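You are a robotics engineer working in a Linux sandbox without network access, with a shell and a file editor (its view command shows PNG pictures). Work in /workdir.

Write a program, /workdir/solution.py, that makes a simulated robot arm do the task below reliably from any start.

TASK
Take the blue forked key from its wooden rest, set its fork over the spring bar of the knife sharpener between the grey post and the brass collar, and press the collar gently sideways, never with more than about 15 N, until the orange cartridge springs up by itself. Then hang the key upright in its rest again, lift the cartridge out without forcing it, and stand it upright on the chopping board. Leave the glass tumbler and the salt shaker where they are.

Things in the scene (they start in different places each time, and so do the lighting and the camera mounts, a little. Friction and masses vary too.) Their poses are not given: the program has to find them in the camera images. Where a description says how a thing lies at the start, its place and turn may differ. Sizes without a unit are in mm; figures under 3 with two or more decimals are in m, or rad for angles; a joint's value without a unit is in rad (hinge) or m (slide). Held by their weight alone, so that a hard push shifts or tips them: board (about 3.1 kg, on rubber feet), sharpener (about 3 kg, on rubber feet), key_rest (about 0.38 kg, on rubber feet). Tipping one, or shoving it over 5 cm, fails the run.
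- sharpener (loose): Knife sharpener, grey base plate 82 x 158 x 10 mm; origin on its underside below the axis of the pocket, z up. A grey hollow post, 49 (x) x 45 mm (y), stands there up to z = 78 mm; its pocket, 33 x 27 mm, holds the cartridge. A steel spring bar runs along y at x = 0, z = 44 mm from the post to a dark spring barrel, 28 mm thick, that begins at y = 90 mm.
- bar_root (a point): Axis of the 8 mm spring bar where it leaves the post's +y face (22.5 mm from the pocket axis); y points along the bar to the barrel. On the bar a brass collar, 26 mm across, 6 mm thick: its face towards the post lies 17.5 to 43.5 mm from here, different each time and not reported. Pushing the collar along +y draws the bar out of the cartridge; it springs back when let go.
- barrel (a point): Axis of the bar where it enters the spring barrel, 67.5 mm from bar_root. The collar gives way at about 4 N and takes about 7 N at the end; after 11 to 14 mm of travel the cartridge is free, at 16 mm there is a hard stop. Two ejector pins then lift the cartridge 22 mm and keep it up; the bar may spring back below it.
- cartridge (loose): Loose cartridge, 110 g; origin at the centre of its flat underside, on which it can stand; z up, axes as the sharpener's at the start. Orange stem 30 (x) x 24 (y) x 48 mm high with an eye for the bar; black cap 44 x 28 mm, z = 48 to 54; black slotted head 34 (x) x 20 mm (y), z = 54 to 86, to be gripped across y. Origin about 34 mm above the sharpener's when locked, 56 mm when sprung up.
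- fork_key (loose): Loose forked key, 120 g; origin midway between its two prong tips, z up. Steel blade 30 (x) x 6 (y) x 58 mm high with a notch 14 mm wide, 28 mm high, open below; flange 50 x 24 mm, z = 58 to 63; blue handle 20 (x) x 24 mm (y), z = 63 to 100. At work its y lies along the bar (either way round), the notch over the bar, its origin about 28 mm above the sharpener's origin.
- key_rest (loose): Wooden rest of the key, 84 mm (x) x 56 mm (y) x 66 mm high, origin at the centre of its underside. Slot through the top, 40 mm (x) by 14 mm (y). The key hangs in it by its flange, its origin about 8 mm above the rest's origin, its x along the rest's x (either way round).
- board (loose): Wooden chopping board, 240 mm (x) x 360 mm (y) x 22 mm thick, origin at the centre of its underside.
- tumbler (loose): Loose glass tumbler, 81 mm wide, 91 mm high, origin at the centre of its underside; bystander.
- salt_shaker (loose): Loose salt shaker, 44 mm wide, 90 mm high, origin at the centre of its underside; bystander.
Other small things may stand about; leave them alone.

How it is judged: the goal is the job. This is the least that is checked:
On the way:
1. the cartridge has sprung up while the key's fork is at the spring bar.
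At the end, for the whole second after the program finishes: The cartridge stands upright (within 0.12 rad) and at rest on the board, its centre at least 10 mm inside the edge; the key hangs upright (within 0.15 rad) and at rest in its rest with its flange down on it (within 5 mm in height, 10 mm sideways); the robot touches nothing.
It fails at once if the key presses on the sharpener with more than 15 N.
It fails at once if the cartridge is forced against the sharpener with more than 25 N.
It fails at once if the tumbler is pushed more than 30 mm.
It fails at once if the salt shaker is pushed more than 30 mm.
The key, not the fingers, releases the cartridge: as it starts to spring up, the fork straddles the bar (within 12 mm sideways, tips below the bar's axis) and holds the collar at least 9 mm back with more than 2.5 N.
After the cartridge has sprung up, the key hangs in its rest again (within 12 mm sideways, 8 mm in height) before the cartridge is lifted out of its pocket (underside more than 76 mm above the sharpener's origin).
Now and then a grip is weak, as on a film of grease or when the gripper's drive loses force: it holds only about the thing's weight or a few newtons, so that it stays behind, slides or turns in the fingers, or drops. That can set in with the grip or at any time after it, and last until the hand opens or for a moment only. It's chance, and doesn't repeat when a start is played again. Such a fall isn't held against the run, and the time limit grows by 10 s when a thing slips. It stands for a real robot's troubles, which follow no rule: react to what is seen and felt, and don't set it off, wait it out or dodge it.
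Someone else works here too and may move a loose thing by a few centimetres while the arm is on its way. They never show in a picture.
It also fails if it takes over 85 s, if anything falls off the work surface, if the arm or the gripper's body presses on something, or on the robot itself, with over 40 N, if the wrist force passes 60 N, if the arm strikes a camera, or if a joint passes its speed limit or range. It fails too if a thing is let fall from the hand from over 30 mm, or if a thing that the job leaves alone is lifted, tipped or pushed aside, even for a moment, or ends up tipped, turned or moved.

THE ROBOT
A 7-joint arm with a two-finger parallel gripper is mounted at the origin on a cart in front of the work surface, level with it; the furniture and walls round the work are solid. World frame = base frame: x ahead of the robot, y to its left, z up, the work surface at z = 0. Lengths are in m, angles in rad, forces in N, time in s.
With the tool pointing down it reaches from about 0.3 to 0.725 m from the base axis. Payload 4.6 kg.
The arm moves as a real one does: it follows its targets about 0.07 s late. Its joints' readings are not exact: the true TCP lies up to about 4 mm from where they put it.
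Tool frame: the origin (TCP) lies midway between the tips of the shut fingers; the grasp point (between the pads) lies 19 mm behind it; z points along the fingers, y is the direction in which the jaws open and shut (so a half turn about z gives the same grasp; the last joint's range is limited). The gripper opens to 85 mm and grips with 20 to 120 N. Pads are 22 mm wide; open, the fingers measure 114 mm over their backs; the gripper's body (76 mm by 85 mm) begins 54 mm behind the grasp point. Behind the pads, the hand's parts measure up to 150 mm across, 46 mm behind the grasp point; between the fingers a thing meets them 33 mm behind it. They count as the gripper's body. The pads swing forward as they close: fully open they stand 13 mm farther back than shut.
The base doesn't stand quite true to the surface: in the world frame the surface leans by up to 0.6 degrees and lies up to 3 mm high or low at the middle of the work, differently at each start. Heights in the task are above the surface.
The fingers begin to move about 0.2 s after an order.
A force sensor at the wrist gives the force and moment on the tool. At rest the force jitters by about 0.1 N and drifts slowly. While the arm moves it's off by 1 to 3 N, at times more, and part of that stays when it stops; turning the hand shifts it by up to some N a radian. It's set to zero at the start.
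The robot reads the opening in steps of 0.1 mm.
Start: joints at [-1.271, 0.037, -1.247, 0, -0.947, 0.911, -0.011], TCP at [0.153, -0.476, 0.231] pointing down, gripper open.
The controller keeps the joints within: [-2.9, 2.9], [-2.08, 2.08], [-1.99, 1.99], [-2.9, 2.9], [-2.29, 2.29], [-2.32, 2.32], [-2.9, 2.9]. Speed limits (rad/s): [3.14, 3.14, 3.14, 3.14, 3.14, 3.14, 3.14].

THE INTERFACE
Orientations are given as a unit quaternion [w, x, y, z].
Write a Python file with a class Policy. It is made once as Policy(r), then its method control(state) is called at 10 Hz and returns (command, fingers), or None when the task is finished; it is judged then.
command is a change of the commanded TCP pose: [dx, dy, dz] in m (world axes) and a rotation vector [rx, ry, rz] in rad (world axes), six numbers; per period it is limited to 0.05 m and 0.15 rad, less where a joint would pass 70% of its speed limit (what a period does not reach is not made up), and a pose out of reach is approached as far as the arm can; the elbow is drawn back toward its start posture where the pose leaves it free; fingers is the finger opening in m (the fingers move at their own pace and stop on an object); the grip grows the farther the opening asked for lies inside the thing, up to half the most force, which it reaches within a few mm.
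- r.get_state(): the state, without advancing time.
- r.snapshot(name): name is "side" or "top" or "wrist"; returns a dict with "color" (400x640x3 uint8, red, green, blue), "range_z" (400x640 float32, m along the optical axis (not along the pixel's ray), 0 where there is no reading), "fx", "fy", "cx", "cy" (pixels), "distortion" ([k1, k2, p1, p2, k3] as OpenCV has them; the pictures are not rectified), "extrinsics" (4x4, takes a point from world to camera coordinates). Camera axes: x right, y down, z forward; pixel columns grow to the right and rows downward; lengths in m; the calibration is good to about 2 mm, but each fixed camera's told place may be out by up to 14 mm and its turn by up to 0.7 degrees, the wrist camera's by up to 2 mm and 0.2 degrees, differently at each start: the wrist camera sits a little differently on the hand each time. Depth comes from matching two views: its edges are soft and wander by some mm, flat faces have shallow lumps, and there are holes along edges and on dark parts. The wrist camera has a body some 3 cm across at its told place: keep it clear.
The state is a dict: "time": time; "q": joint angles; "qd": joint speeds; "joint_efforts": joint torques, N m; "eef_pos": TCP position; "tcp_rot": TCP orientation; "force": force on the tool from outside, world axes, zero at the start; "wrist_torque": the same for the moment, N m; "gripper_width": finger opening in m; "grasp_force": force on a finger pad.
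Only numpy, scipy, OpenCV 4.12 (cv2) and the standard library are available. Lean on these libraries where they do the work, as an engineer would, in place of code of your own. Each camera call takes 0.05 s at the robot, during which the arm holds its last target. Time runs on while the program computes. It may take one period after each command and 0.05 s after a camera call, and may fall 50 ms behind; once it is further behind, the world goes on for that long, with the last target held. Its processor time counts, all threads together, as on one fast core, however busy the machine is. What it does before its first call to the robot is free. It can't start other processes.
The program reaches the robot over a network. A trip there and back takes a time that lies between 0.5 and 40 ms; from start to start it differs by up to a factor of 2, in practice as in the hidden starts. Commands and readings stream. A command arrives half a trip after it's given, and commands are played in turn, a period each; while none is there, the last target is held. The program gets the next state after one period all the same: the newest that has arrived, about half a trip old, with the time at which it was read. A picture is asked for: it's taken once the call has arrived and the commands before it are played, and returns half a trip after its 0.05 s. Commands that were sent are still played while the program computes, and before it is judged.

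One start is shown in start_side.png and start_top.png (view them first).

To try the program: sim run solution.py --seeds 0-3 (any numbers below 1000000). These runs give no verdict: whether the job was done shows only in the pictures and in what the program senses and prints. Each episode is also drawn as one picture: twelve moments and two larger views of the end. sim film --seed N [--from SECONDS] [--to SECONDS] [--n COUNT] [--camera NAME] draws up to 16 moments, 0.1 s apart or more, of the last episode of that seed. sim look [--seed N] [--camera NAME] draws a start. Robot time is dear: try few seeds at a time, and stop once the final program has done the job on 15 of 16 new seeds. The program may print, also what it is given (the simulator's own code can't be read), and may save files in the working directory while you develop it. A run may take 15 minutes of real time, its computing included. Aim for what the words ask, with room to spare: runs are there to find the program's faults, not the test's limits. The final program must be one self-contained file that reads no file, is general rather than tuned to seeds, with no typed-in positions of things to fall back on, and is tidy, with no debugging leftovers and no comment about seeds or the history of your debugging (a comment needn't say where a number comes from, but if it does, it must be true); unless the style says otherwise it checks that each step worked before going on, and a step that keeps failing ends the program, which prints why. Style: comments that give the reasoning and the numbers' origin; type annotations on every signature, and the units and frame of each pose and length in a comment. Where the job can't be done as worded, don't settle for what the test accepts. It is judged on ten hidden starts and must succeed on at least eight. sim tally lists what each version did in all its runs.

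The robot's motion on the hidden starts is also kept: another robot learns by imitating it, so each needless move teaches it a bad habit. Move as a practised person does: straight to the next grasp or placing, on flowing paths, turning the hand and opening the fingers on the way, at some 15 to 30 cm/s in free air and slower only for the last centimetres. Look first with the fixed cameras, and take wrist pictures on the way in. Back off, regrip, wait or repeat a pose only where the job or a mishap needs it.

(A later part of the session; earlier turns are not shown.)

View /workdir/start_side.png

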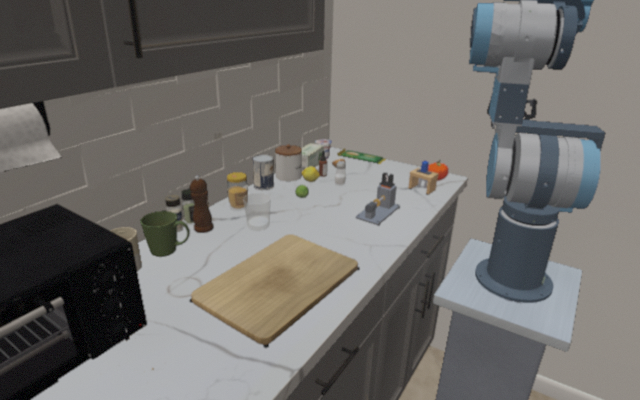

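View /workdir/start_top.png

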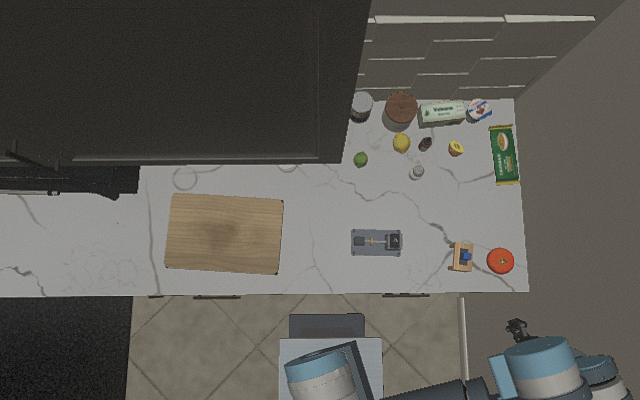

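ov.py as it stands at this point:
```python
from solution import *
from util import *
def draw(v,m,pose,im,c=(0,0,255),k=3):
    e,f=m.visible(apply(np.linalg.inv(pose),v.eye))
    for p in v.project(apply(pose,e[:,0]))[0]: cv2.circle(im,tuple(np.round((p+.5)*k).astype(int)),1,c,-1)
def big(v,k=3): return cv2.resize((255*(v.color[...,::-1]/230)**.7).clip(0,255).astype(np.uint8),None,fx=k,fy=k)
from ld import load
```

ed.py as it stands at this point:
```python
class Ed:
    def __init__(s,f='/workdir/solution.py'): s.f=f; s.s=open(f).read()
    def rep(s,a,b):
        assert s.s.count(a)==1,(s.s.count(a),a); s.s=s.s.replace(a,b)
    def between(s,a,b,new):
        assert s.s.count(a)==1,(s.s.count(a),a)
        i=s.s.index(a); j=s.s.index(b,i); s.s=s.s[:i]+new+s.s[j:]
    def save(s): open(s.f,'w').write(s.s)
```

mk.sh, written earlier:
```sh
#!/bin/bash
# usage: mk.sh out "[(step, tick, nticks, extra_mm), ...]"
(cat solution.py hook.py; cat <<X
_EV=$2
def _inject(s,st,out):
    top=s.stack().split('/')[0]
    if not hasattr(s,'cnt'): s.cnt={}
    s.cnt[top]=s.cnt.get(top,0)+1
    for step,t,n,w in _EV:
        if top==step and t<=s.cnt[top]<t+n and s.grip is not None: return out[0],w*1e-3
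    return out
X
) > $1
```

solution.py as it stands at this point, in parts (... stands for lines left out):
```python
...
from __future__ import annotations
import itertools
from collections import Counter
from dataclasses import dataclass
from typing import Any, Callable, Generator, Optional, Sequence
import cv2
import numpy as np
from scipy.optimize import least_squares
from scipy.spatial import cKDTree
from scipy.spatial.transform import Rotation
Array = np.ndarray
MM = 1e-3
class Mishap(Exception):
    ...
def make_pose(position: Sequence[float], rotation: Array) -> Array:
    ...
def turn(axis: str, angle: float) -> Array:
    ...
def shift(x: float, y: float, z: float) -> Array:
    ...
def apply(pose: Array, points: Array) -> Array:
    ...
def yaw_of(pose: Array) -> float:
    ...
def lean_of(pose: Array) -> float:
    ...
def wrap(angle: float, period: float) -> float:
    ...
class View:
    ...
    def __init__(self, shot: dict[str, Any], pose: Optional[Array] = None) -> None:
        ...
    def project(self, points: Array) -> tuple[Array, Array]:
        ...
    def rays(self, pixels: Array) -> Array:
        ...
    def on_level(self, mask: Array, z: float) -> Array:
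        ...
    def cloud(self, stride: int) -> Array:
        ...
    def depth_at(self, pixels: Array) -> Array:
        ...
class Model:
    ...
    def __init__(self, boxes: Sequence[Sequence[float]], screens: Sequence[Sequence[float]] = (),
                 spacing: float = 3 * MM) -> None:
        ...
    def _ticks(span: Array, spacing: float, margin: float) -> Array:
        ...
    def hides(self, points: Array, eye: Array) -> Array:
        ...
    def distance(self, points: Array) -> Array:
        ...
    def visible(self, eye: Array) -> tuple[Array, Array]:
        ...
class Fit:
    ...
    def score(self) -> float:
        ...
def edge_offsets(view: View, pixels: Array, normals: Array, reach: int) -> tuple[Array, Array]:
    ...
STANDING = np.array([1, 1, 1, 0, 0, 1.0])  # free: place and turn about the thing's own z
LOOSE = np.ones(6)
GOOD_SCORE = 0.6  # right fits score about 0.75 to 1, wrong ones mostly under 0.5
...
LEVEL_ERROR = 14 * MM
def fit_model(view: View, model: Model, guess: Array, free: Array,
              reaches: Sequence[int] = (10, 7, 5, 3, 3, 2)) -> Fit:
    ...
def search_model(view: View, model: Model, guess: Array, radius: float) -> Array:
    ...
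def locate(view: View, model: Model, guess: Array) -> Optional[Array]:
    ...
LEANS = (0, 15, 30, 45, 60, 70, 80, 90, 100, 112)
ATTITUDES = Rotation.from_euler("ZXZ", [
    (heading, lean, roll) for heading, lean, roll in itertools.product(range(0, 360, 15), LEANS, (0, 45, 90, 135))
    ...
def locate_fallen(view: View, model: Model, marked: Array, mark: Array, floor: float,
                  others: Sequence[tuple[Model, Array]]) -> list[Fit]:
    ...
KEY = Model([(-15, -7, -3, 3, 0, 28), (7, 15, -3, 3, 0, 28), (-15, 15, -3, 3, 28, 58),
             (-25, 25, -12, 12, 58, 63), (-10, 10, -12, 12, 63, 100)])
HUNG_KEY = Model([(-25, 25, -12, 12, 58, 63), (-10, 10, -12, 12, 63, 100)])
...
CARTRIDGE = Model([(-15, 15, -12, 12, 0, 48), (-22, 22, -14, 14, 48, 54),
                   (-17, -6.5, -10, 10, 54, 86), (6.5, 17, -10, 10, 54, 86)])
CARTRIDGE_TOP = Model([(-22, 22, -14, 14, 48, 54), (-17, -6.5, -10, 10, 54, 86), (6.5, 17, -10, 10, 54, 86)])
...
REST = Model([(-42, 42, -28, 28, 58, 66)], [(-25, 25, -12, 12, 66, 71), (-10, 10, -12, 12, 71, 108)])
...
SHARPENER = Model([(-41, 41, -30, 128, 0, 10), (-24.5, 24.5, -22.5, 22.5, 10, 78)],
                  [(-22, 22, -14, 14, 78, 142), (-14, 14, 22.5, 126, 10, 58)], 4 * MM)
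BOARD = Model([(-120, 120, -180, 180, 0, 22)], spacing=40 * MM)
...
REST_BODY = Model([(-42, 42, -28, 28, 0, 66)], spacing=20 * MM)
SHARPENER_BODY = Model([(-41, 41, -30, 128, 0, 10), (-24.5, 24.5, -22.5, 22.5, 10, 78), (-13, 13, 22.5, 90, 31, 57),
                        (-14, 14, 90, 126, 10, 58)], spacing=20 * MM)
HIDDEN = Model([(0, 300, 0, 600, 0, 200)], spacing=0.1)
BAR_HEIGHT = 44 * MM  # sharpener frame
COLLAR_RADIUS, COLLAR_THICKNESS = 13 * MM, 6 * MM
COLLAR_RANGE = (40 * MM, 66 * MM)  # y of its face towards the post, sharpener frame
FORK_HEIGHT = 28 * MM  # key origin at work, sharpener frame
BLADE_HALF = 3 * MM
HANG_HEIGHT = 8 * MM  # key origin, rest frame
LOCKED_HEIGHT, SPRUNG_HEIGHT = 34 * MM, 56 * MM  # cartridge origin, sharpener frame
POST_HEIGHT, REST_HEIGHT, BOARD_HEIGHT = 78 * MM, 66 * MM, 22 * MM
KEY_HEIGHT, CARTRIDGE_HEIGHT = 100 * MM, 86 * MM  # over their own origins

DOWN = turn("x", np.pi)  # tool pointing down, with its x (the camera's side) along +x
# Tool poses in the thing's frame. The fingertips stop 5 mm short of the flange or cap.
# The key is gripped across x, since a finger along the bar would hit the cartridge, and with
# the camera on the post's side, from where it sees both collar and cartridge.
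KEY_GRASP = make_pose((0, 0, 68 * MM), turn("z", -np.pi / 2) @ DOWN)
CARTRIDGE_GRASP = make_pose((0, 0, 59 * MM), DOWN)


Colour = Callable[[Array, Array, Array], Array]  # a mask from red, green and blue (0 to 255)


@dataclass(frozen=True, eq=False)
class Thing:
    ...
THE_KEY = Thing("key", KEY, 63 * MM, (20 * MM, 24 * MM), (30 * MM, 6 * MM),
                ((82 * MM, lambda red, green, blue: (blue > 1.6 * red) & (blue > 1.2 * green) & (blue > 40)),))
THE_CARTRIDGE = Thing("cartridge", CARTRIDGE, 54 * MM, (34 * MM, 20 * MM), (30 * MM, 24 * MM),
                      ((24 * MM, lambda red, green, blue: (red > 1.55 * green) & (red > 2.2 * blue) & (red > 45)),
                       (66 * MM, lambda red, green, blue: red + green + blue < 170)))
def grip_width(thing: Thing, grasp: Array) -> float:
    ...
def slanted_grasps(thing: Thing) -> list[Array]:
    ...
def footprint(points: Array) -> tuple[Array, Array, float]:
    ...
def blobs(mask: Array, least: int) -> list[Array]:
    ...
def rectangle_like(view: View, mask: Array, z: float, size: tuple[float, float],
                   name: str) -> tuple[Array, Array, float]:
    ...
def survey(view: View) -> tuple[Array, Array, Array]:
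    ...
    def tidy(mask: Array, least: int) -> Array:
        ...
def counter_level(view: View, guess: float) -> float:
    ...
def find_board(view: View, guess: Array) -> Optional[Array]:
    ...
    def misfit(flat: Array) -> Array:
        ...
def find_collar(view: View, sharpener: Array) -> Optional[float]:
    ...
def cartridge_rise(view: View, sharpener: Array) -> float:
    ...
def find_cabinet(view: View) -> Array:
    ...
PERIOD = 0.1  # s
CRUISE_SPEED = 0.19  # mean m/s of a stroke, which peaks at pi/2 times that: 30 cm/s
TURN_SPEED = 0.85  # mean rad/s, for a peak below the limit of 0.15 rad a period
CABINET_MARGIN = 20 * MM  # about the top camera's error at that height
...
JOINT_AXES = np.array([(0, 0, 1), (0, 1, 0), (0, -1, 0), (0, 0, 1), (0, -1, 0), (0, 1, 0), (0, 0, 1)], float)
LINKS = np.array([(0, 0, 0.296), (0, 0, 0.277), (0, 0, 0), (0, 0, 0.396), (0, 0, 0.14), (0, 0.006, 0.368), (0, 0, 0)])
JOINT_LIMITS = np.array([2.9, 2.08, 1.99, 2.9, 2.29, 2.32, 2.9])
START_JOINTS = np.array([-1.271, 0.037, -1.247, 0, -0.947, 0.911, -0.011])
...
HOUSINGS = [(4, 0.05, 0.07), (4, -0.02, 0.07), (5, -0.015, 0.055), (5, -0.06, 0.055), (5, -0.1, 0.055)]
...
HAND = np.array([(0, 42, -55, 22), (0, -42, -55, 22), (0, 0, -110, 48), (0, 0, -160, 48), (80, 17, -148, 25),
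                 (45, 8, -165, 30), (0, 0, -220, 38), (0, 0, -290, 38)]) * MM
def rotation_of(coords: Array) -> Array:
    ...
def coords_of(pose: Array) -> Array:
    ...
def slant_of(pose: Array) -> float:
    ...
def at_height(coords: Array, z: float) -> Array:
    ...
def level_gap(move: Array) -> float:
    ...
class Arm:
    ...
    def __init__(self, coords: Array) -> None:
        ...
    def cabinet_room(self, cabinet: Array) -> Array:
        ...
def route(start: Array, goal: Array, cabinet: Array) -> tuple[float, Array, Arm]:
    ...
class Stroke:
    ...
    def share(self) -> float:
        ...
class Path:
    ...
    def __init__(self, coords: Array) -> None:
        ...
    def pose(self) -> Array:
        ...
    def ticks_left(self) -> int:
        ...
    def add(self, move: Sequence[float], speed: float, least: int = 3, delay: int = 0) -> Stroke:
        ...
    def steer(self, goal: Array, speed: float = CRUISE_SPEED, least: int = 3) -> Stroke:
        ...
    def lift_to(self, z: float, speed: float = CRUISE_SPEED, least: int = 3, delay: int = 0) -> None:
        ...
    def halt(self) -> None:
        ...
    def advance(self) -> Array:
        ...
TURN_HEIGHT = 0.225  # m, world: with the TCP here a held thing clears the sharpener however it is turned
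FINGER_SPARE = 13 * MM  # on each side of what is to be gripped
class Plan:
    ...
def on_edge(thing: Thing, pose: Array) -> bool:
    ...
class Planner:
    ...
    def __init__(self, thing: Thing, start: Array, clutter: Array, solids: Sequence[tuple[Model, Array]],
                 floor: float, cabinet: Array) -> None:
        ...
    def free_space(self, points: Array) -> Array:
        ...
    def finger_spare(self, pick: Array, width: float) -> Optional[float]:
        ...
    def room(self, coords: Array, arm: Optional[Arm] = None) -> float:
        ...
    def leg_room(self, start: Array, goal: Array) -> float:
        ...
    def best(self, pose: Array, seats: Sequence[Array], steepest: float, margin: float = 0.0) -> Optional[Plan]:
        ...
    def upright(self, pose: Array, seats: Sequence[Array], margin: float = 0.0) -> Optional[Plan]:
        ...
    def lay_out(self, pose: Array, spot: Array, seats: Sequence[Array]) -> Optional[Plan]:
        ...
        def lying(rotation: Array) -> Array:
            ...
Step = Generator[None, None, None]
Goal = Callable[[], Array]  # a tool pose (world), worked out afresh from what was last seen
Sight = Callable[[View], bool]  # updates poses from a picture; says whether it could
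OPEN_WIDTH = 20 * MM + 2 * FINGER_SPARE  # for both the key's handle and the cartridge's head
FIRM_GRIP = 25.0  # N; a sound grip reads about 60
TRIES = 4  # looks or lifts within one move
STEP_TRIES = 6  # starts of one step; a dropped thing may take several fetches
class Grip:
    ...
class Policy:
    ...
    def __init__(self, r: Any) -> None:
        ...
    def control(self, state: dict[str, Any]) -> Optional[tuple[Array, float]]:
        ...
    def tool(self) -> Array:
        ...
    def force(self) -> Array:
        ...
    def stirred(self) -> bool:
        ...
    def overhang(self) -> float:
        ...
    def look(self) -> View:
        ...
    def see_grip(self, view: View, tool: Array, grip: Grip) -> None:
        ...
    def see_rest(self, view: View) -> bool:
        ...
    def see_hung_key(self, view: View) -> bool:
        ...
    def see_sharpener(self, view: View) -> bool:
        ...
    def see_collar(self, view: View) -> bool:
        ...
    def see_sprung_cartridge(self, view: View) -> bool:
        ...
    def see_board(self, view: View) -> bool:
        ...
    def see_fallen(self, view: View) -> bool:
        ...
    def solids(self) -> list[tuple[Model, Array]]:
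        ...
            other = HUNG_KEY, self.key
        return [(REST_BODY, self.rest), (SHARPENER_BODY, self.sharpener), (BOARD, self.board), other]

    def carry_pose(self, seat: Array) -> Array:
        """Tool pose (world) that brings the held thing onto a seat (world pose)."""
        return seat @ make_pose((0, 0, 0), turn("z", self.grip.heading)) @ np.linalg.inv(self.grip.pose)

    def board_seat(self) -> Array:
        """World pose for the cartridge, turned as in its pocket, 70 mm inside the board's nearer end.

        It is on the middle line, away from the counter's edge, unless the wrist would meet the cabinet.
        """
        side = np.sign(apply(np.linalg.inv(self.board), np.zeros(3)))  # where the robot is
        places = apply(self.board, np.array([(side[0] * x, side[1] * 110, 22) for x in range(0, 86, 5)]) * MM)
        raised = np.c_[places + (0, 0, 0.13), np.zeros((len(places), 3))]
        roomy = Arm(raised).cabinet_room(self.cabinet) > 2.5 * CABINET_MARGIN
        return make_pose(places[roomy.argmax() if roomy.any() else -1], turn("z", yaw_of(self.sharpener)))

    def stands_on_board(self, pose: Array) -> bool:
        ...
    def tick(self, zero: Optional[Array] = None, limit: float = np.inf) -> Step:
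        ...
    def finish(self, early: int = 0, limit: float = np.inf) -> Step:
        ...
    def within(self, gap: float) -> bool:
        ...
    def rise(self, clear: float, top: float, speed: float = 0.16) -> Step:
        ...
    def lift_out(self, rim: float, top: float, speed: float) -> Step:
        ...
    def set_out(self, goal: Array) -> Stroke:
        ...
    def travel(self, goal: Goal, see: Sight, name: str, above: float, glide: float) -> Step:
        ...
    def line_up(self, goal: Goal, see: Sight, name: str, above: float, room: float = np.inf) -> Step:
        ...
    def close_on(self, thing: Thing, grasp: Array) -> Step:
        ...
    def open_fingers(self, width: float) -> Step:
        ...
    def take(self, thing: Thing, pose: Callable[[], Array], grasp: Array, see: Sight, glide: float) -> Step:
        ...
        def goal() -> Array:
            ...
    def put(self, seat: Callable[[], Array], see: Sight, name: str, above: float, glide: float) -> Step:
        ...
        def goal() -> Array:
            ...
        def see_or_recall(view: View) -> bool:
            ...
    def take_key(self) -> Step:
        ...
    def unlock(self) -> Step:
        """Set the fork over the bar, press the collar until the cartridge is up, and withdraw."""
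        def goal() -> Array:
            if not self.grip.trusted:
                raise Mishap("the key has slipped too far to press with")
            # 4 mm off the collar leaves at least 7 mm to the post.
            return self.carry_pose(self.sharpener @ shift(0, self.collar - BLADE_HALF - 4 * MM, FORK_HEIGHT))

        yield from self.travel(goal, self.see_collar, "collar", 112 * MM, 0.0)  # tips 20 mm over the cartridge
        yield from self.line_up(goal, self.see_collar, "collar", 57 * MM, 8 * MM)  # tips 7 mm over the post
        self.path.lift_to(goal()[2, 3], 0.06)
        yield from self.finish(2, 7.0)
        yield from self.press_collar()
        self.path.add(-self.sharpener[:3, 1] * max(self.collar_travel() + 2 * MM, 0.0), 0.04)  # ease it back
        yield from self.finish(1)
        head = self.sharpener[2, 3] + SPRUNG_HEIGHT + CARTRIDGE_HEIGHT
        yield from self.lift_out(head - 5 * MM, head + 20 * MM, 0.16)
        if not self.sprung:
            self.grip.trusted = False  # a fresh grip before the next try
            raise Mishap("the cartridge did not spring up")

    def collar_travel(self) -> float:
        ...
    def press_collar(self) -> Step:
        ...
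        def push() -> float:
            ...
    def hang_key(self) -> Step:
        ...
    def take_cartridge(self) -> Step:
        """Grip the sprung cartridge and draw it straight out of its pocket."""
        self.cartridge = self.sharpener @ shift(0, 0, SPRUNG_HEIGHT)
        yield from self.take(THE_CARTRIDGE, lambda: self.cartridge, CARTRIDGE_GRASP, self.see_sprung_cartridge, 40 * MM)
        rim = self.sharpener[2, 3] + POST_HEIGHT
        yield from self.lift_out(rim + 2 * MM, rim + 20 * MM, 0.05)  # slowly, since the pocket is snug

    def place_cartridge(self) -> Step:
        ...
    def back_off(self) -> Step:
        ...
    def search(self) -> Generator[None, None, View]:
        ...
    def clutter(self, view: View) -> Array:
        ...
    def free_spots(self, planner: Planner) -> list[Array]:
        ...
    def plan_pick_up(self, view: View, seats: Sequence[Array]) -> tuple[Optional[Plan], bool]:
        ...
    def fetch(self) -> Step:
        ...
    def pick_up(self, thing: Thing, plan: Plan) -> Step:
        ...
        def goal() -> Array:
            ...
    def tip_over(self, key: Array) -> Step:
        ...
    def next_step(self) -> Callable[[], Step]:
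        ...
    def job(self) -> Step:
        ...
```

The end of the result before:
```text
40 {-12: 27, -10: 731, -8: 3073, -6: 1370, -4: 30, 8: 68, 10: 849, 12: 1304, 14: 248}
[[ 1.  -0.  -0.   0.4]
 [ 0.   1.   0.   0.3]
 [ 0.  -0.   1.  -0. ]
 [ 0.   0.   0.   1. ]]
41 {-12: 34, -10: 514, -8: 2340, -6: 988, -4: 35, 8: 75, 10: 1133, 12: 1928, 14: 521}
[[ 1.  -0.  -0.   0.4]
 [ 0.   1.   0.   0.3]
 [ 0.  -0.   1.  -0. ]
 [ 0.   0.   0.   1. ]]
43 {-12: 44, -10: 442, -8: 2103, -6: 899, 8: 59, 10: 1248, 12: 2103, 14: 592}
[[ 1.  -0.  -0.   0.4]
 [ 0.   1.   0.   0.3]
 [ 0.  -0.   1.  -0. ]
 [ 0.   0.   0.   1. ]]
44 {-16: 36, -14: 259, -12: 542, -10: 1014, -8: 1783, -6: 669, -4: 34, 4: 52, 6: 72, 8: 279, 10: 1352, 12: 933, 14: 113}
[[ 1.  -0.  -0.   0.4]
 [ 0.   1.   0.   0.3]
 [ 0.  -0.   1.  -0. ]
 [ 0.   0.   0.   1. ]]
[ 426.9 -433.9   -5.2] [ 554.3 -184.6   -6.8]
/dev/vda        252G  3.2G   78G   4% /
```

```bash
cd /workdir && sim run dev.py --seeds 100-103
```

```text
seed 100: ran (21.71 s, 0.07 s of it while the program computed)
  peaks (forces smoothed over 0.04 s; joint_speed as a share of its limit): {'wrist_N': 10.97, 'joint_speed': 0.3}
  printed:
    data/run_2213733_3097.pk
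    20.2 s, done: the key was seen in its rest and the cartridge upright on the board
    placed True squint -2.1 collar 48.9 room 11 pics 23
    {'take_key': (2.9, 11.8), 'unlock': (5.2, 9.1), 'hang_key': (3.6, 10.6), 'take_cartridge': (2.8, 6.1), 'place_cartridge': (4.0, 11.2), '': (0.1, 0.0)}
seed 101: ran (21.97 s, 0.08 s of it while the program computed)
  peaks (forces smoothed over 0.04 s; joint_speed as a share of its limit): {'wrist_N': 12.3, 'joint_speed': 0.26}
  printed:
    data/run_2213733_3096.pk
    20.4 s, done: the key was seen in its rest and the cartridge upright on the board
    placed True squint -1.7 collar 64.8 room -8 pics 20
    {'take_key': (2.9, 10.7), 'unlock': (5.6, 6.1), 'hang_key': (4.3, 14.6), 'take_cartridge': (2.9, 7.1), 'place_cartridge': (3.0, 5.1), '': (0.1, 0.0)}
seed 102: ran (22.46 s)
  peaks (forces smoothed over 0.04 s; joint_speed as a share of its limit): {'wrist_N': 12.66, 'joint_speed': 0.32}; upsets: ['board was moved 26 mm at 18.5 s']
  printed:
    data/run_2213736_3098.pk
    20.9 s, done: the key was seen in its rest and the cartridge upright on the board
    placed True squint -2.5 collar 52.4 room 20 pics 22
    {'take_key': (3.3, 11.6), 'unlock': (5.4, 6.8), 'hang_key': (3.8, 12.2), 'take_cartridge': (3.0, 3.3), 'place_cartridge': (3.9, 13.9), '': (0.1, 0.0)}
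    WEAK (16.7, 10) (16.7, 10) 1
seed 103: ran (22.1 s, 0.09 s of it while the program computed)
  peaks (forces smoothed over 0.04 s; joint_speed as a share of its limit): {'wrist_N': 10.51, 'joint_speed': 0.36}; upsets: ['board was moved 18 mm at 17.9 s']
  printed:
    data/run_2213732_3099.pk
    20.6 s, done: the key was seen in its rest and the cartridge upright on the board
    placed True squint -1.2 collar 39.3 room 31 pics 20
    {'take_key': (3.3, 11.0), 'unlock': (4.6, 5.7), 'hang_key': (3.3, 10.1), 'take_cartridge': (3.3, 3.8), 'place_cartridge': (4.5, 9.8), '': (0.1, 0.0)}
seed 100 drawn, picture: /workdir/pics/film_33_100.png
seed 101 drawn, picture: /workdir/pics/film_33_101.png
seed 102 drawn, picture: /workdir/pics/film_33_102.png
seed 103 drawn, picture: /workdir/pics/film_33_103.png
4 run
```

View /workdir/pics/film_33_101.png

```bash
cd /workdir && cat > prof.py <<'E'
import sys,glob,cv2
from ov import *
ims=[]
for g in sys.argv[1:]:
    L,P=load(g); t=np.array([l['time'] for l in L]); p=np.array([l['eef_pos'] for l in L]); F=np.array([l['force'] for l in L])
    v=np.r_[0,np.linalg.norm(np.diff(p,axis=0),axis=1)/np.diff(t)]
    cab=find_cabinet(View(P[0])); room=Arm(np.array([coords_of(l['cmd']) for l in L])).cabinet_room(cab)
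    im=np.full((330,1900,3),255,np.uint8); X=((t-t[0])*1880/max(22,t[-1]-t[0])).astype(int)+10
    for y in (0,.1,.2,.3): cv2.line(im,(0,int(320-y*900)),(1900,int(320-y*900)),(220,220,220))
    for y,c in ((v,(0,0,255)),(p[:,2],(255,0,0)),(np.linalg.norm(F,axis=1)/100,(0,150,0)),(room.clip(-.01,.1),(0,0,0))): cv2.polylines(im,[np.c_[X,320-y*900].astype(np.int32)],False,c,1,cv2.LINE_AA)
    last=None;n=0
    for x,l in zip(X,L):
        k=l['stack'].split('/')[0]
        if k!=last: cv2.putText(im,k,(x,15),0,.5,(0,0,0)); last=k
        if l['npic']!=n: cv2.circle(im,(x,25),3,(0,0,0),-1); n=l['npic']
    ims.append(im); print(g,cab,t[room.argmin()],p[room.argmin()],room.min())
cv2.imwrite('m2.png',np.vstack(ims))
E
cat ld.py; python3 prof.py 2213733_3097 2213733_3096 2213736 2213732
```

View /workdir/m2.png

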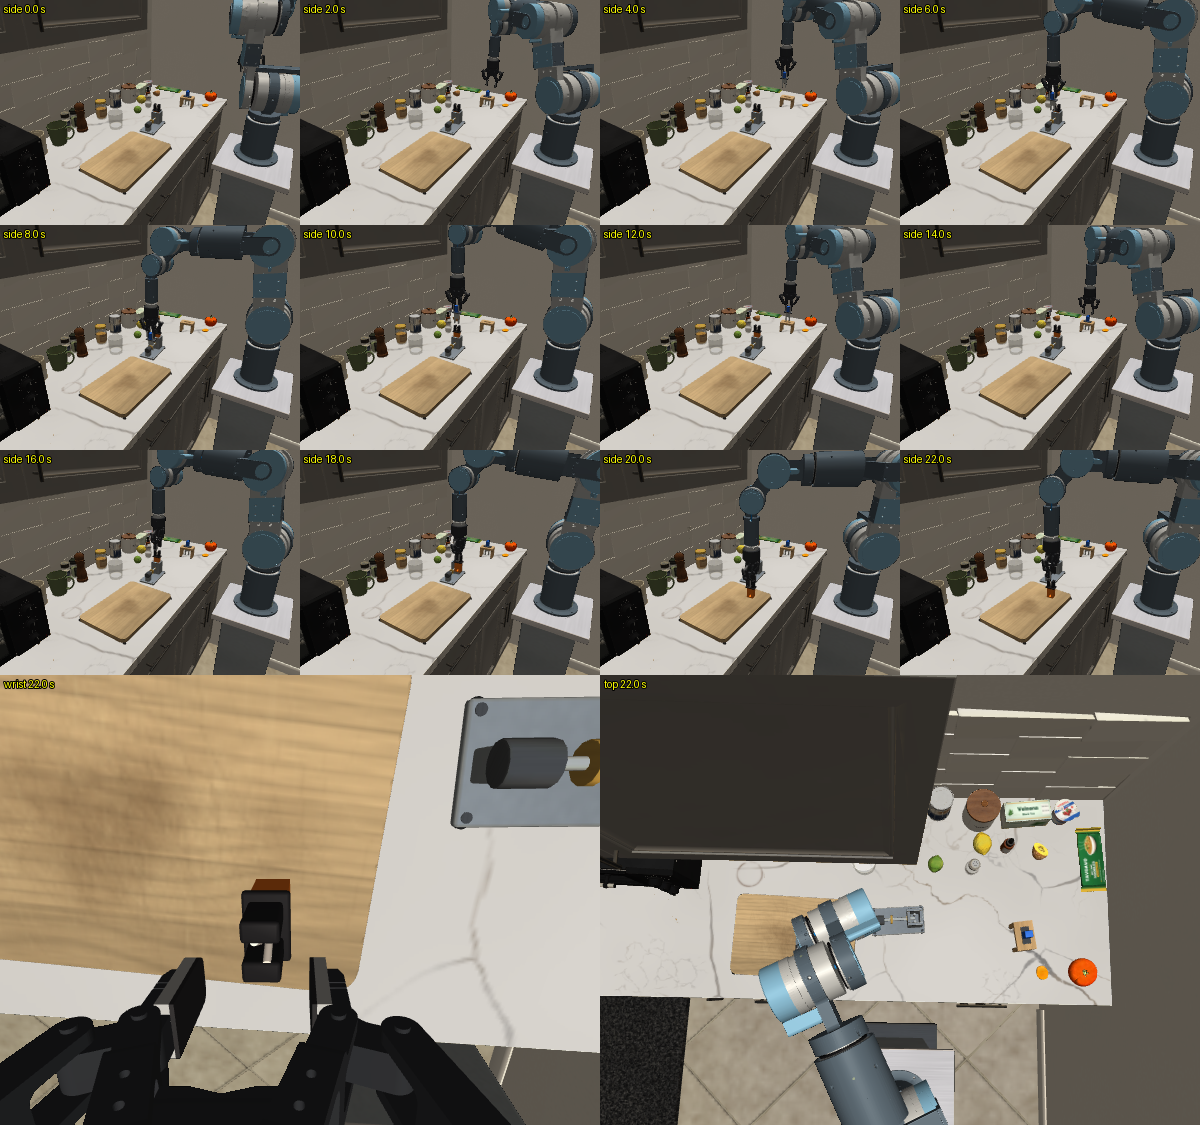

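```text
import pickle,glob
def load(g):
    f=open(g if str(g).endswith('.pk') else glob.glob(f'data/run_{g}*')[0],'rb'); L=[];P=[]
    while True:
        try: a,b=pickle.load(f)
        except Exception: return L,P+[pickle.load(open(x,'rb')) for x in sorted(glob.glob(f.name.replace('run_','pic_')+'.*'))]
        L+=a;P+=b
2213733_3097 [ 0.57996538 -0.02768955  0.45755913] 7.3667 [ 0.62083331 -0.15863827  0.09327583] 0.010678360007444904
2213733_3096 [ 0.57135752 -0.01454388  0.46424178] 7.775 [0.52218226 0.04038348 0.09305472] -0.00849959664258302
2213736 [ 0.58979925 -0.01152214  0.47555291] 17.65 [ 0.5338067  -0.06035536  0.15664696] 0.020128280121749338
2213732 [ 0.57749772 -0.00125767  0.46949307] 17.075 [ 0.51600767 -0.05622846  0.14548504] 0.031233746680428907
```

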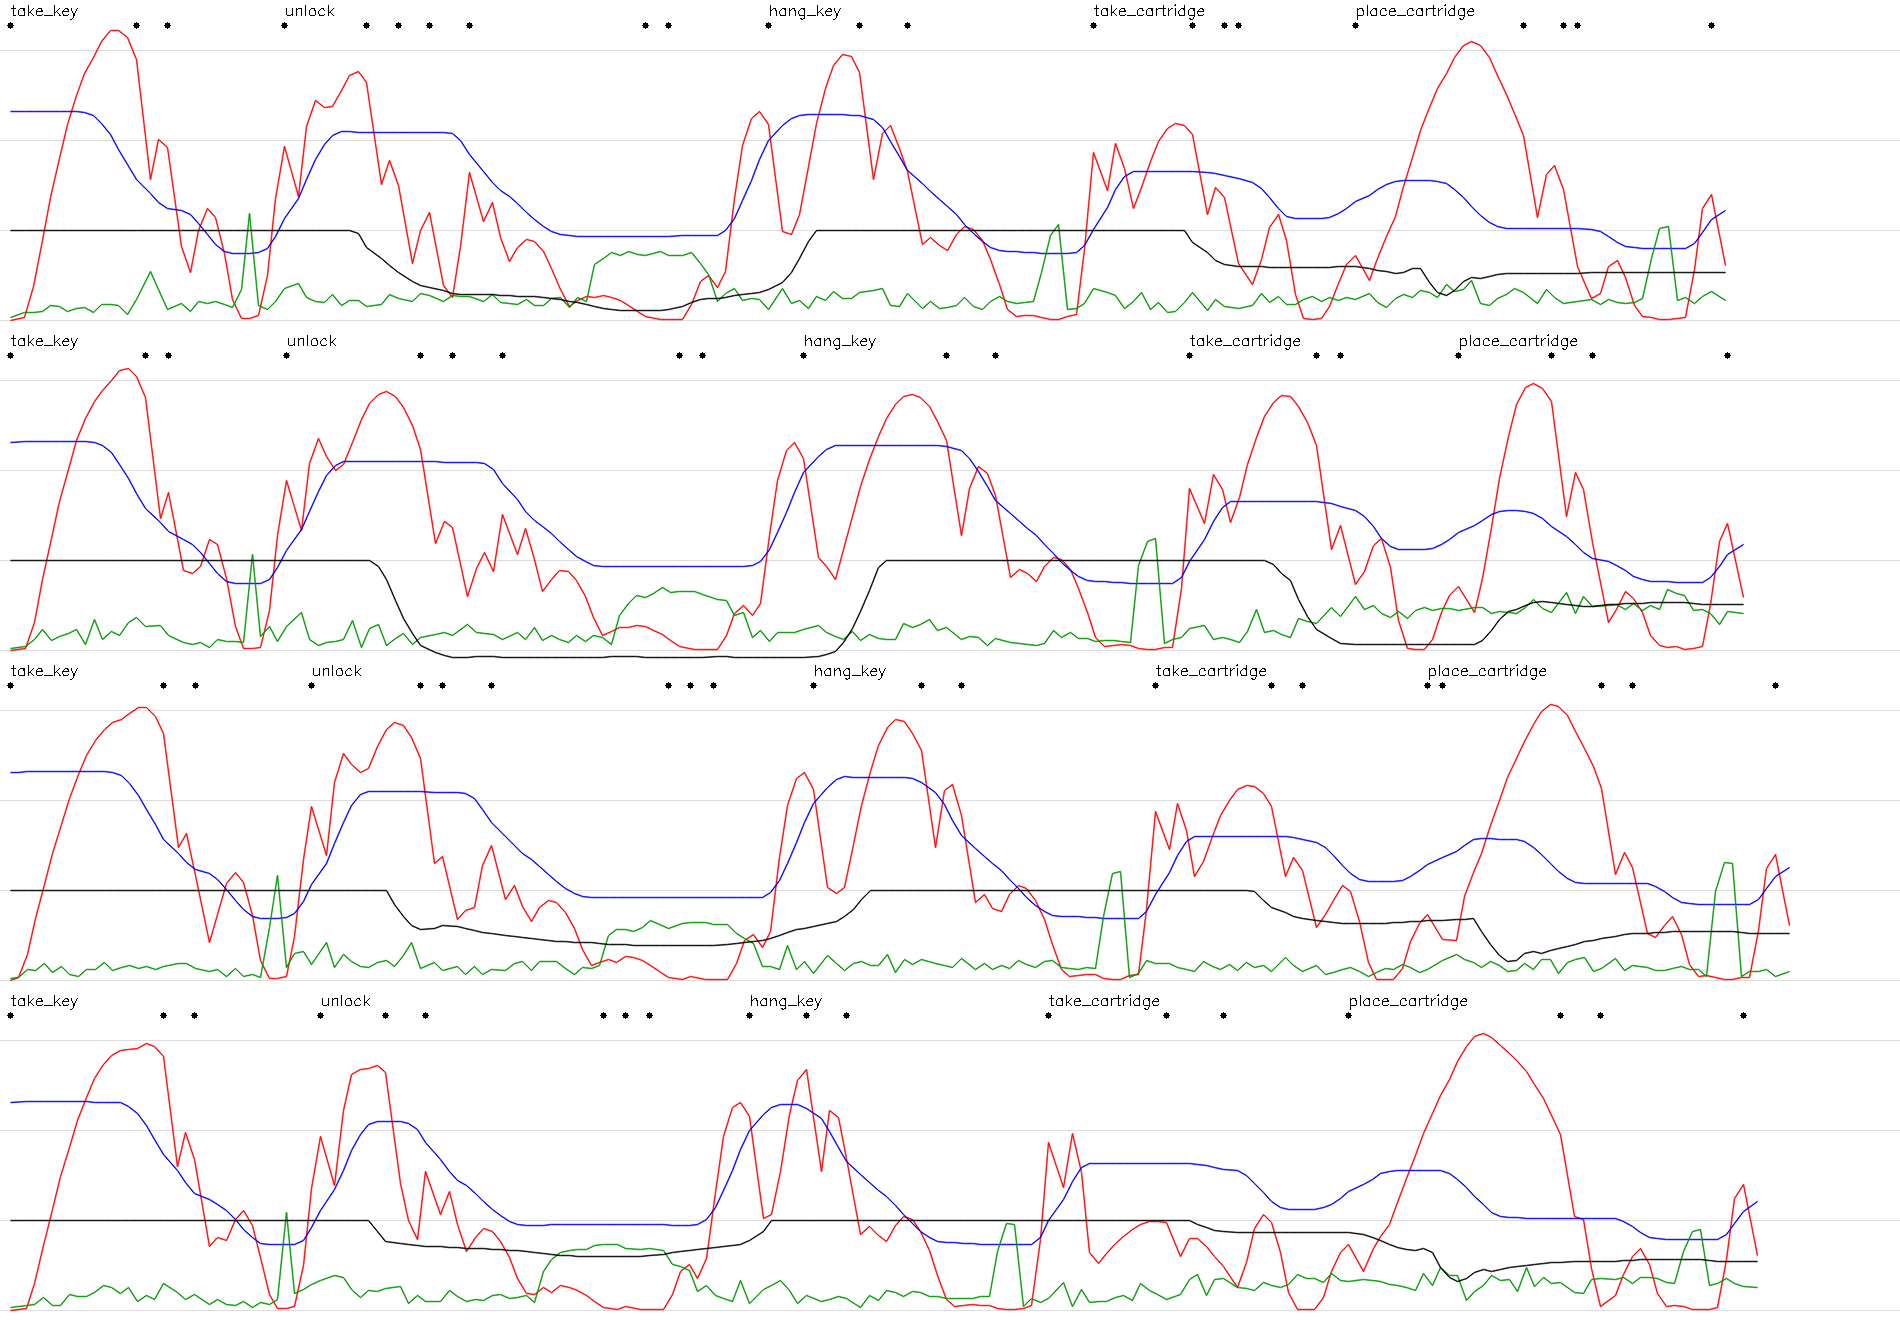

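```bash
cd /workdir && ls data | grep -v '^pic_' | head -60; cat > t10.py <<'E'
from ov import *
import glob,pickle
np.set_printoptions(precision=0,suppress=True,linewidth=200)
seen=set()
for f in sorted(glob.glob('data/pic_*.000')):
    p=pickle.load(open(f,'rb')); v=View(p); r,s,b=survey(v); cab=find_cabinet(v)
    k=tuple((s[:2,3]*200).round())
    if k in seen: continue
    seen.add(k)
    last=pickle.load(open(sorted(glob.glob(f[:-4]+'.*'))[-1],'rb'))
    c=np.array([[*apply(s,np.array([0,y,0]))[:2],z,0,0,0] for y,z in((0,.115),(0,.16),(.06,.21),(.075,.096))])
    print(f[9:21],'sh',s[:2,3]*1e3,round(np.degrees(yaw_of(s))),'true-survey',(last['sh']-s)[:2,3]*1e3,'cab',cab*1e3,'room',Arm(c).cabinet_room(cab)*1e3)
L,P=load('2213733_3096')
for l in L[40:100:3]: print(round(l['time'],1),(l['eef_pos']-l['cmd'][:3,3])*1e3,np.array(l['joint_efforts']).round(1).tolist())
E
python3 t10.py; ls pics | head -80
```

```text
pr_1799217891.pk
run_2185869_1391.pk
run_2190341_1757.pk
run_2190459_1760.pk
run_2190461_1759.pk
run_2190797_1758.pk
run_2202502_2294.pk
run_2202504_2295.pk
run_2208364_2564.pk
run_2208366_2565.pk
run_2208983_2606.pk
run_2208989_2605.pk
run_2209997_2756.pk
run_2209999_2755.pk
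run_2211101_2799.pk
run_2211107_2798.pk
run_2213732_3099.pk
run_2213733_3096.pk
run_2213733_3097.pk
run_2213736_3098.pk
st_1799217704.735_996.pk
st_1799217704.928_995.pk
st_1799217705.479_1002.pk
st_1799217706.413_998.pk
st_1799217710.471_1027.pk
st_1799217710.813_1030.pk
st_1799217711.390_1033.pk
st_1799217714.441_1046.pk
2208364_2564 sh [465. -38.] 14 true-survey [4. 9.] cab [586. -19. 465.] room [74. 74. 79. 80.]
2208366_2565 sh [ 440. -223.] -17 true-survey [ 5. -7.] cab [585. -18. 464.] room [170. 174. 152. 131.]
2208983_2606 sh [ 533. -188.] -17 true-survey [  0. -13.] cab [573.  -4. 479.] room [90. 93. 65. 44.]
2208989_2605 sh [ 538. -186.] -24 true-survey [17. -1.] cab [564. -24. 470.] room [67. 71. 41. 19.]
2213732_3099 sh [ 590. -194.] 15 true-survey [ -1. -24.] cab [577.  -1. 469.] room [69. 71. 55. 40.]
2213733_3096 sh [529. -40.] 5 true-survey [-2.  5.] cab [571. -15. 464.] room [ 9.  9. -9. -8.]
2213733_3097 sh [ 588. -237.] -21 true-survey [ 7. 24.] cab [580. -28. 458.] room [78. 79. 37. 19.]
2213736_3098 sh [ 579. -140.] -9 true-survey [-17.  -9.] cab [590. -12. 476.] room [48. 53. 35. 21.]
4.5 [ -7. -53.   1.] [5.2, -63.9, 45.4, -0.5, 4.0, -1.3, 0.3]
4.8 [ -6. -44.   1.] [3.4, -60.1, 45.7, -0.7, 4.1, -1.3, 0.2]
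5.1 [ -3. -27.   1.] [15.5, -50.4, 49.9, -1.4, 6.8, -1.3, 1.0]
5.5 [  1. -19.   0.] [10.6, -58.8, 50.6, -2.3, 6.9, -1.5, 0.6]
5.8 [ 0.  0. 31.] [-1.6, -54.6, 36.8, -4.3, 7.9, -2.9, -0.0]
6.2 [ 0. -0. 15.] [-1.1, -55.6, 50.3, -3.8, 6.3, -0.5, -0.2]
6.5 [ 0. -0. 17.] [-2.0, -51.4, 44.5, -2.9, 6.8, -1.6, -0.2]
6.8 [ 0. -1.  9.] [-2.9, -54.4, 46.7, -2.2, 6.3, -1.3, -0.2]
7.1 [ 0. -5.  0.] [4.2, -55.9, 46.3, -1.5, 6.2, -1.2, 0.2]
7.4 [ 1. -6. -0.] [6.6, -64.0, 45.7, -0.7, 6.0, -1.3, 0.2]
7.7 [ 0. -3.  0.] [6.5, -63.9, 45.6, -0.6, 6.0, -1.1, 0.2]
8.0 [ 0. -1.  0.] [6.5, -63.9, 45.7, -0.6, 6.1, -0.8, 0.2]
8.4 [-0.  5.  0.] [-1.3, -63.2, 46.0, -0.6, 6.4, -0.3, -0.2]
8.7 [-1.  5. -4.] [-0.2, -52.6, 53.7, -0.5, 6.5, 1.5, -0.2]
9.0 [ -0.   0. -37.] [-2.7, -68.6, 60.2, -0.8, 2.5, 2.4, -0.2]
9.3 [  0.   0. -36.] [-2.9, -59.4, 54.3, -0.5, 3.7, 1.7, 0.0]
9.7 [ 2. 16. -3.] [-6.5, -58.0, 46.8, -1.1, 3.2, 0.3, -0.4]
10.0 [ 4. 35.  0.] [-6.6, -60.8, 45.2, -2.3, 3.6, -1.3, -0.4]
10.3 [ 5. 49.  0.] [-6.2, -47.4, 54.3, -3.7, 7.0, 0.8, -0.4]
10.6 [ 5. 53.  0.] [-4.8, -49.0, 54.6, -4.3, 8.3, 1.7, -0.3]
film_10_1.png
film_11_1.png
film_15_13.png
film_15_4.png
film_15_6.png
film_15_9.png
film_19_3.png
film_19_8.png
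film_21_3.png
film_21_8.png
film_23_10.png
film_23_8.png
film_25_11.png
film_25_12.png
film_27_10.png
film_27_8.png
film_29_11.png
film_29_12.png
film_33_100.png
film_33_101.png
film_33_102.png
film_33_103.png
film_9_1.png
look_1.png
look_10.png
look_11.png
look_12.png
look_13.png
look_14.png
look_15.png
look_16.png
look_17.png
look_18.png
look_19.png
look_2.png
look_20.png
look_21.png
look_22.png
look_23.png
look_24.png
look_25.png
look_26.png
look_27.png
look_28.png
look_29.png
look_3.png
look_30.png
look_31.png
look_4.png
look_5.png
look_6.png
look_7.png
look_8.png
look_9.png
part_0_1.png
part_1_8.png
part_2_8.png
```

```bash
cd /workdir && python3 - <<'E'
import cv2,numpy as np
ims=[cv2.imread(f'pics/look_{i}.png') for i in range(1,32)]
print({i.shape for i in ims})
E
sim look --help | head -20
```

View /workdir/pics/look_25.png

```text
{(400, 640, 3)}
usage: sim look [-h] [--seed SEED] [--camera CAMERA]

options:
  -h, --help       show this help message and exit
  --seed SEED
  --camera CAMERA
```

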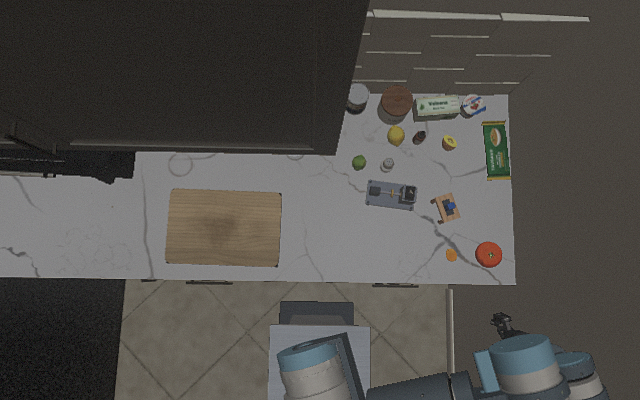

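```bash
cd /workdir && python3 - <<'E'
import cv2,numpy as np
ims=[cv2.imread(f'pics/look_{i}.png')[130:300,230:470] for i in range(1,32)]
for i,m in enumerate(ims): cv2.putText(m,str(i+1),(3,165),0,.5,(0,0,255))
ims.append(ims[0]*0)
cv2.imwrite('m.png',np.vstack([np.hstack(ims[i:i+8]) for i in range(0,32,8)]))
E
```

View /workdir/m.png

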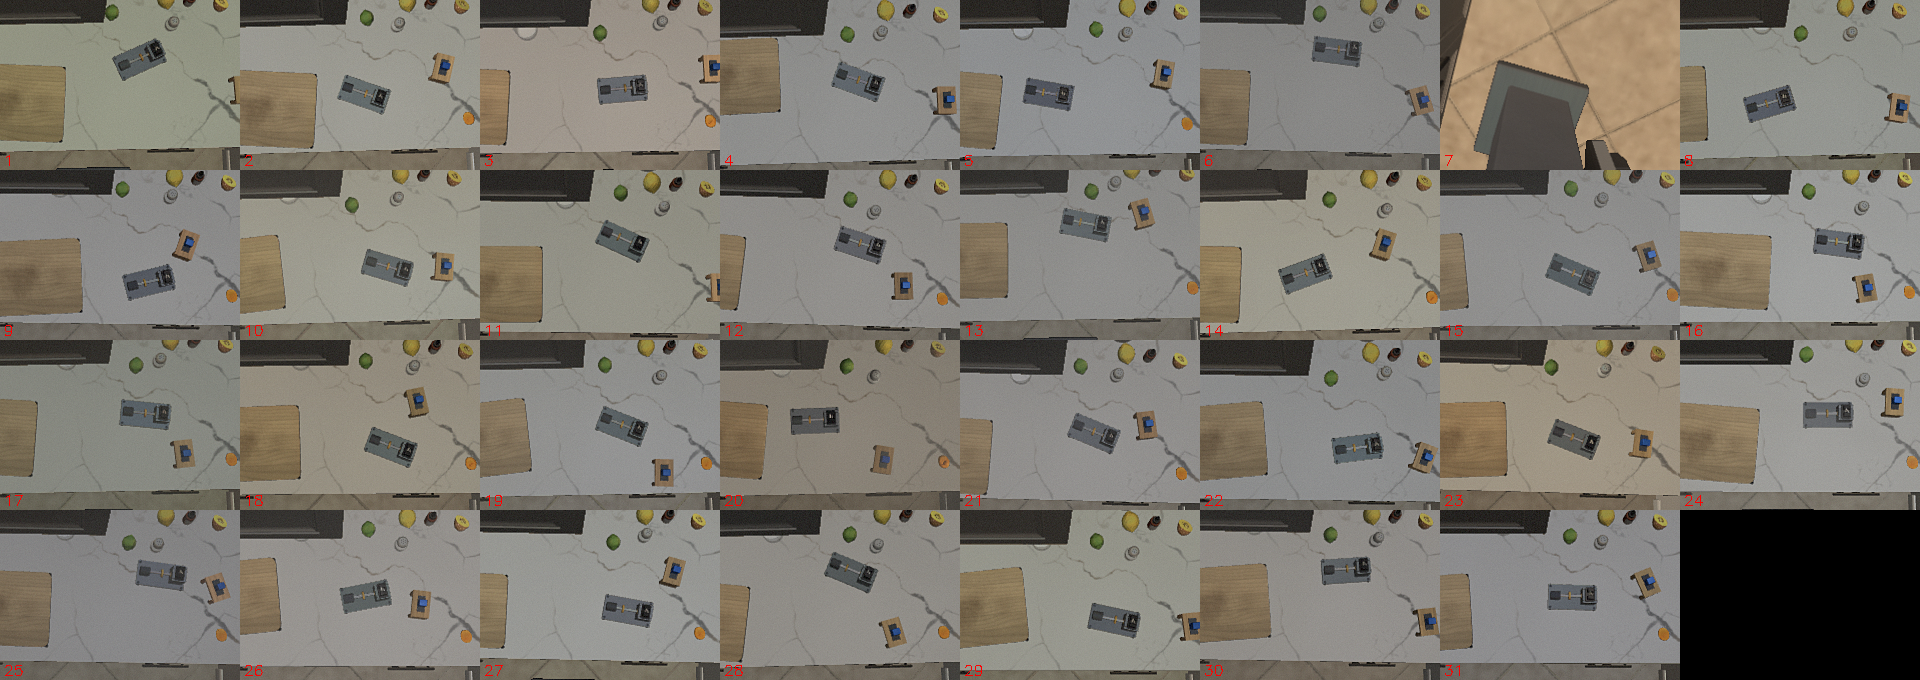

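```bash
cd /workdir && cat > e2.py <<'E'
from ed import Ed
e=Ed()
e.rep('''    def board_seat(self) -> Array:''','''    def lean_off(self, y: float) -> Array:
        """Pose that leans the hand about the bar's direction, if at `y` (m, sharpener frame) it nears the cabinet.

        The fork's notch and the pads on the cartridge both allow 0.07 rad, which moves the wrist some 25 mm.
        """
        sharpener = self.surveyed[1]  # from the same picture as the cabinet, so the camera's error cancels
        upright = np.r_[apply(sharpener, np.array([0, y, 0.1])), 0, 0, 0]
        lack = CABINET_MARGIN - Arm(upright[None]).cabinet_room(self.cabinet)[0]
        return make_pose((0, 0, 0), turn("y", -np.sign(sharpener[0, 0]) * np.clip(lack / LINKS[5, 2], 0, 0.07)))

    def board_seat(self) -> Array:''')
e.rep('''cartridge is up, and withdraw."""
        def goal''','''cartridge is up, and withdraw."""
        lean = self.lean_off(COLLAR_RANGE[1] + 16 * MM)  # the farthest that the collar goes

        def goal''')
e.rep("self.collar - BLADE_HALF - 4 * MM, FORK_HEIGHT))","self.collar - BLADE_HALF - 4 * MM, FORK_HEIGHT) @ lean)")
e.rep('''        yield from self.take(THE_CARTRIDGE, lambda: self.cartridge, CARTRIDGE_GRASP, self''','''        grasp = shift(*CARTRIDGE_GRASP[:3, 3]) @ self.lean_off(0.0) @ make_pose((0, 0, 0), DOWN)
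        yield from self.take(THE_CARTRIDGE, lambda: self.cartridge, grasp, self''')
e.rep("CARTRIDGE_GRASP = make_pose((0, 0, 59 * MM), DOWN)\n","CARTRIDGE_GRIP_HEIGHT = 59 * MM  # of the TCP, cartridge frame\n")
e.rep("shift(*CARTRIDGE_GRASP[:3, 3]) @","shift(0, 0, CARTRIDGE_GRIP_HEIGHT) @")
e.rep("# Tool poses in the thing's frame. The fingertips stop 5 mm short of the flange or cap.","# The fingertips stop 5 mm short of the key's flange and of the cartridge's cap.")
e.rep('''turn("z", -np.pi / 2) @ DOWN)\n''','''turn("z", -np.pi / 2) @ DOWN)  # tool pose, key frame\n''')
e.save()
E
python3 e2.py; cat > t11.py <<'E'
from ov import *
np.set_printoptions(precision=0,suppress=True,linewidth=200)
for g in ('2213733_3096','2213733_3097','2211107'):
    L,P=load(g)
    class R:
        def get_state(s): return L[0]
        def snapshot(s,n): return P[0] if n=='top' else P[1]
    p=Policy(R()); p.surveyed=survey(p.top); s=p.surveyed[1]
    for lean in (np.eye(4),p.lean_off(.082)):
        print(lean_of(lean),Arm(np.array([coords_of(s@shift(0,y,z)@lean@KEY_GRASP) for y,z in((.075,.028),(.06,.14))])).cabinet_room(p.cabinet)*1e3)
E
python3 t11.py; ./mk.sh dev.py "[]"; sim run dev.py --seeds 20,101
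```

```text
0.0 [-8. -9.]
0.06999999999999985 [22. 22.]
0.0 [19. 37.]
0.017140694615148517 [21. 40.]
0.0 [19. 41.]
0.011945297303786165 [22. 44.]
seed 20: ran (20.72 s)
  peaks (forces smoothed over 0.04 s; joint_speed as a share of its limit): {'wrist_N': 13.09, 'joint_speed': 0.34}; upsets: ['board was moved 26 mm at 17.0 s']
  printed:
    data/run_2215204_3304.pk
    19.2 s, done: the key was seen in its rest and the cartridge upright on the board
    placed True squint -2.0 collar 64.0 room 17 pics 21
    {'take_key': (2.9, 12.9), 'unlock': (5.0, 6.8), 'hang_key': (3.5, 9.4), 'take_cartridge': (3.2, 8.4), 'place_cartridge': (2.9, 8.9), '': (0.1, 0.0)}
seed 101: ran (21.94 s, 0.06 s of it while the program computed)
  peaks (forces smoothed over 0.04 s; joint_speed as a share of its limit): {'wrist_N': 14.16, 'joint_speed': 0.26}
  printed:
    data/run_2215198_3305.pk
    20.4 s, done: the key was seen in its rest and the cartridge upright on the board
    placed True squint -1.9 collar 64.7 room 14 pics 20
    {'take_key': (2.9, 10.3), 'unlock': (5.6, 5.6), 'hang_key': (4.3, 12.2), 'take_cartridge': (2.9, 5.6), 'place_cartridge': (3.0, 16.1), '': (0.1, 0.0)}
seed 20 drawn, picture: /workdir/pics/film_35_20.png
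seed 101 drawn, picture: /workdir/pics/film_35_101.png
2 run
```

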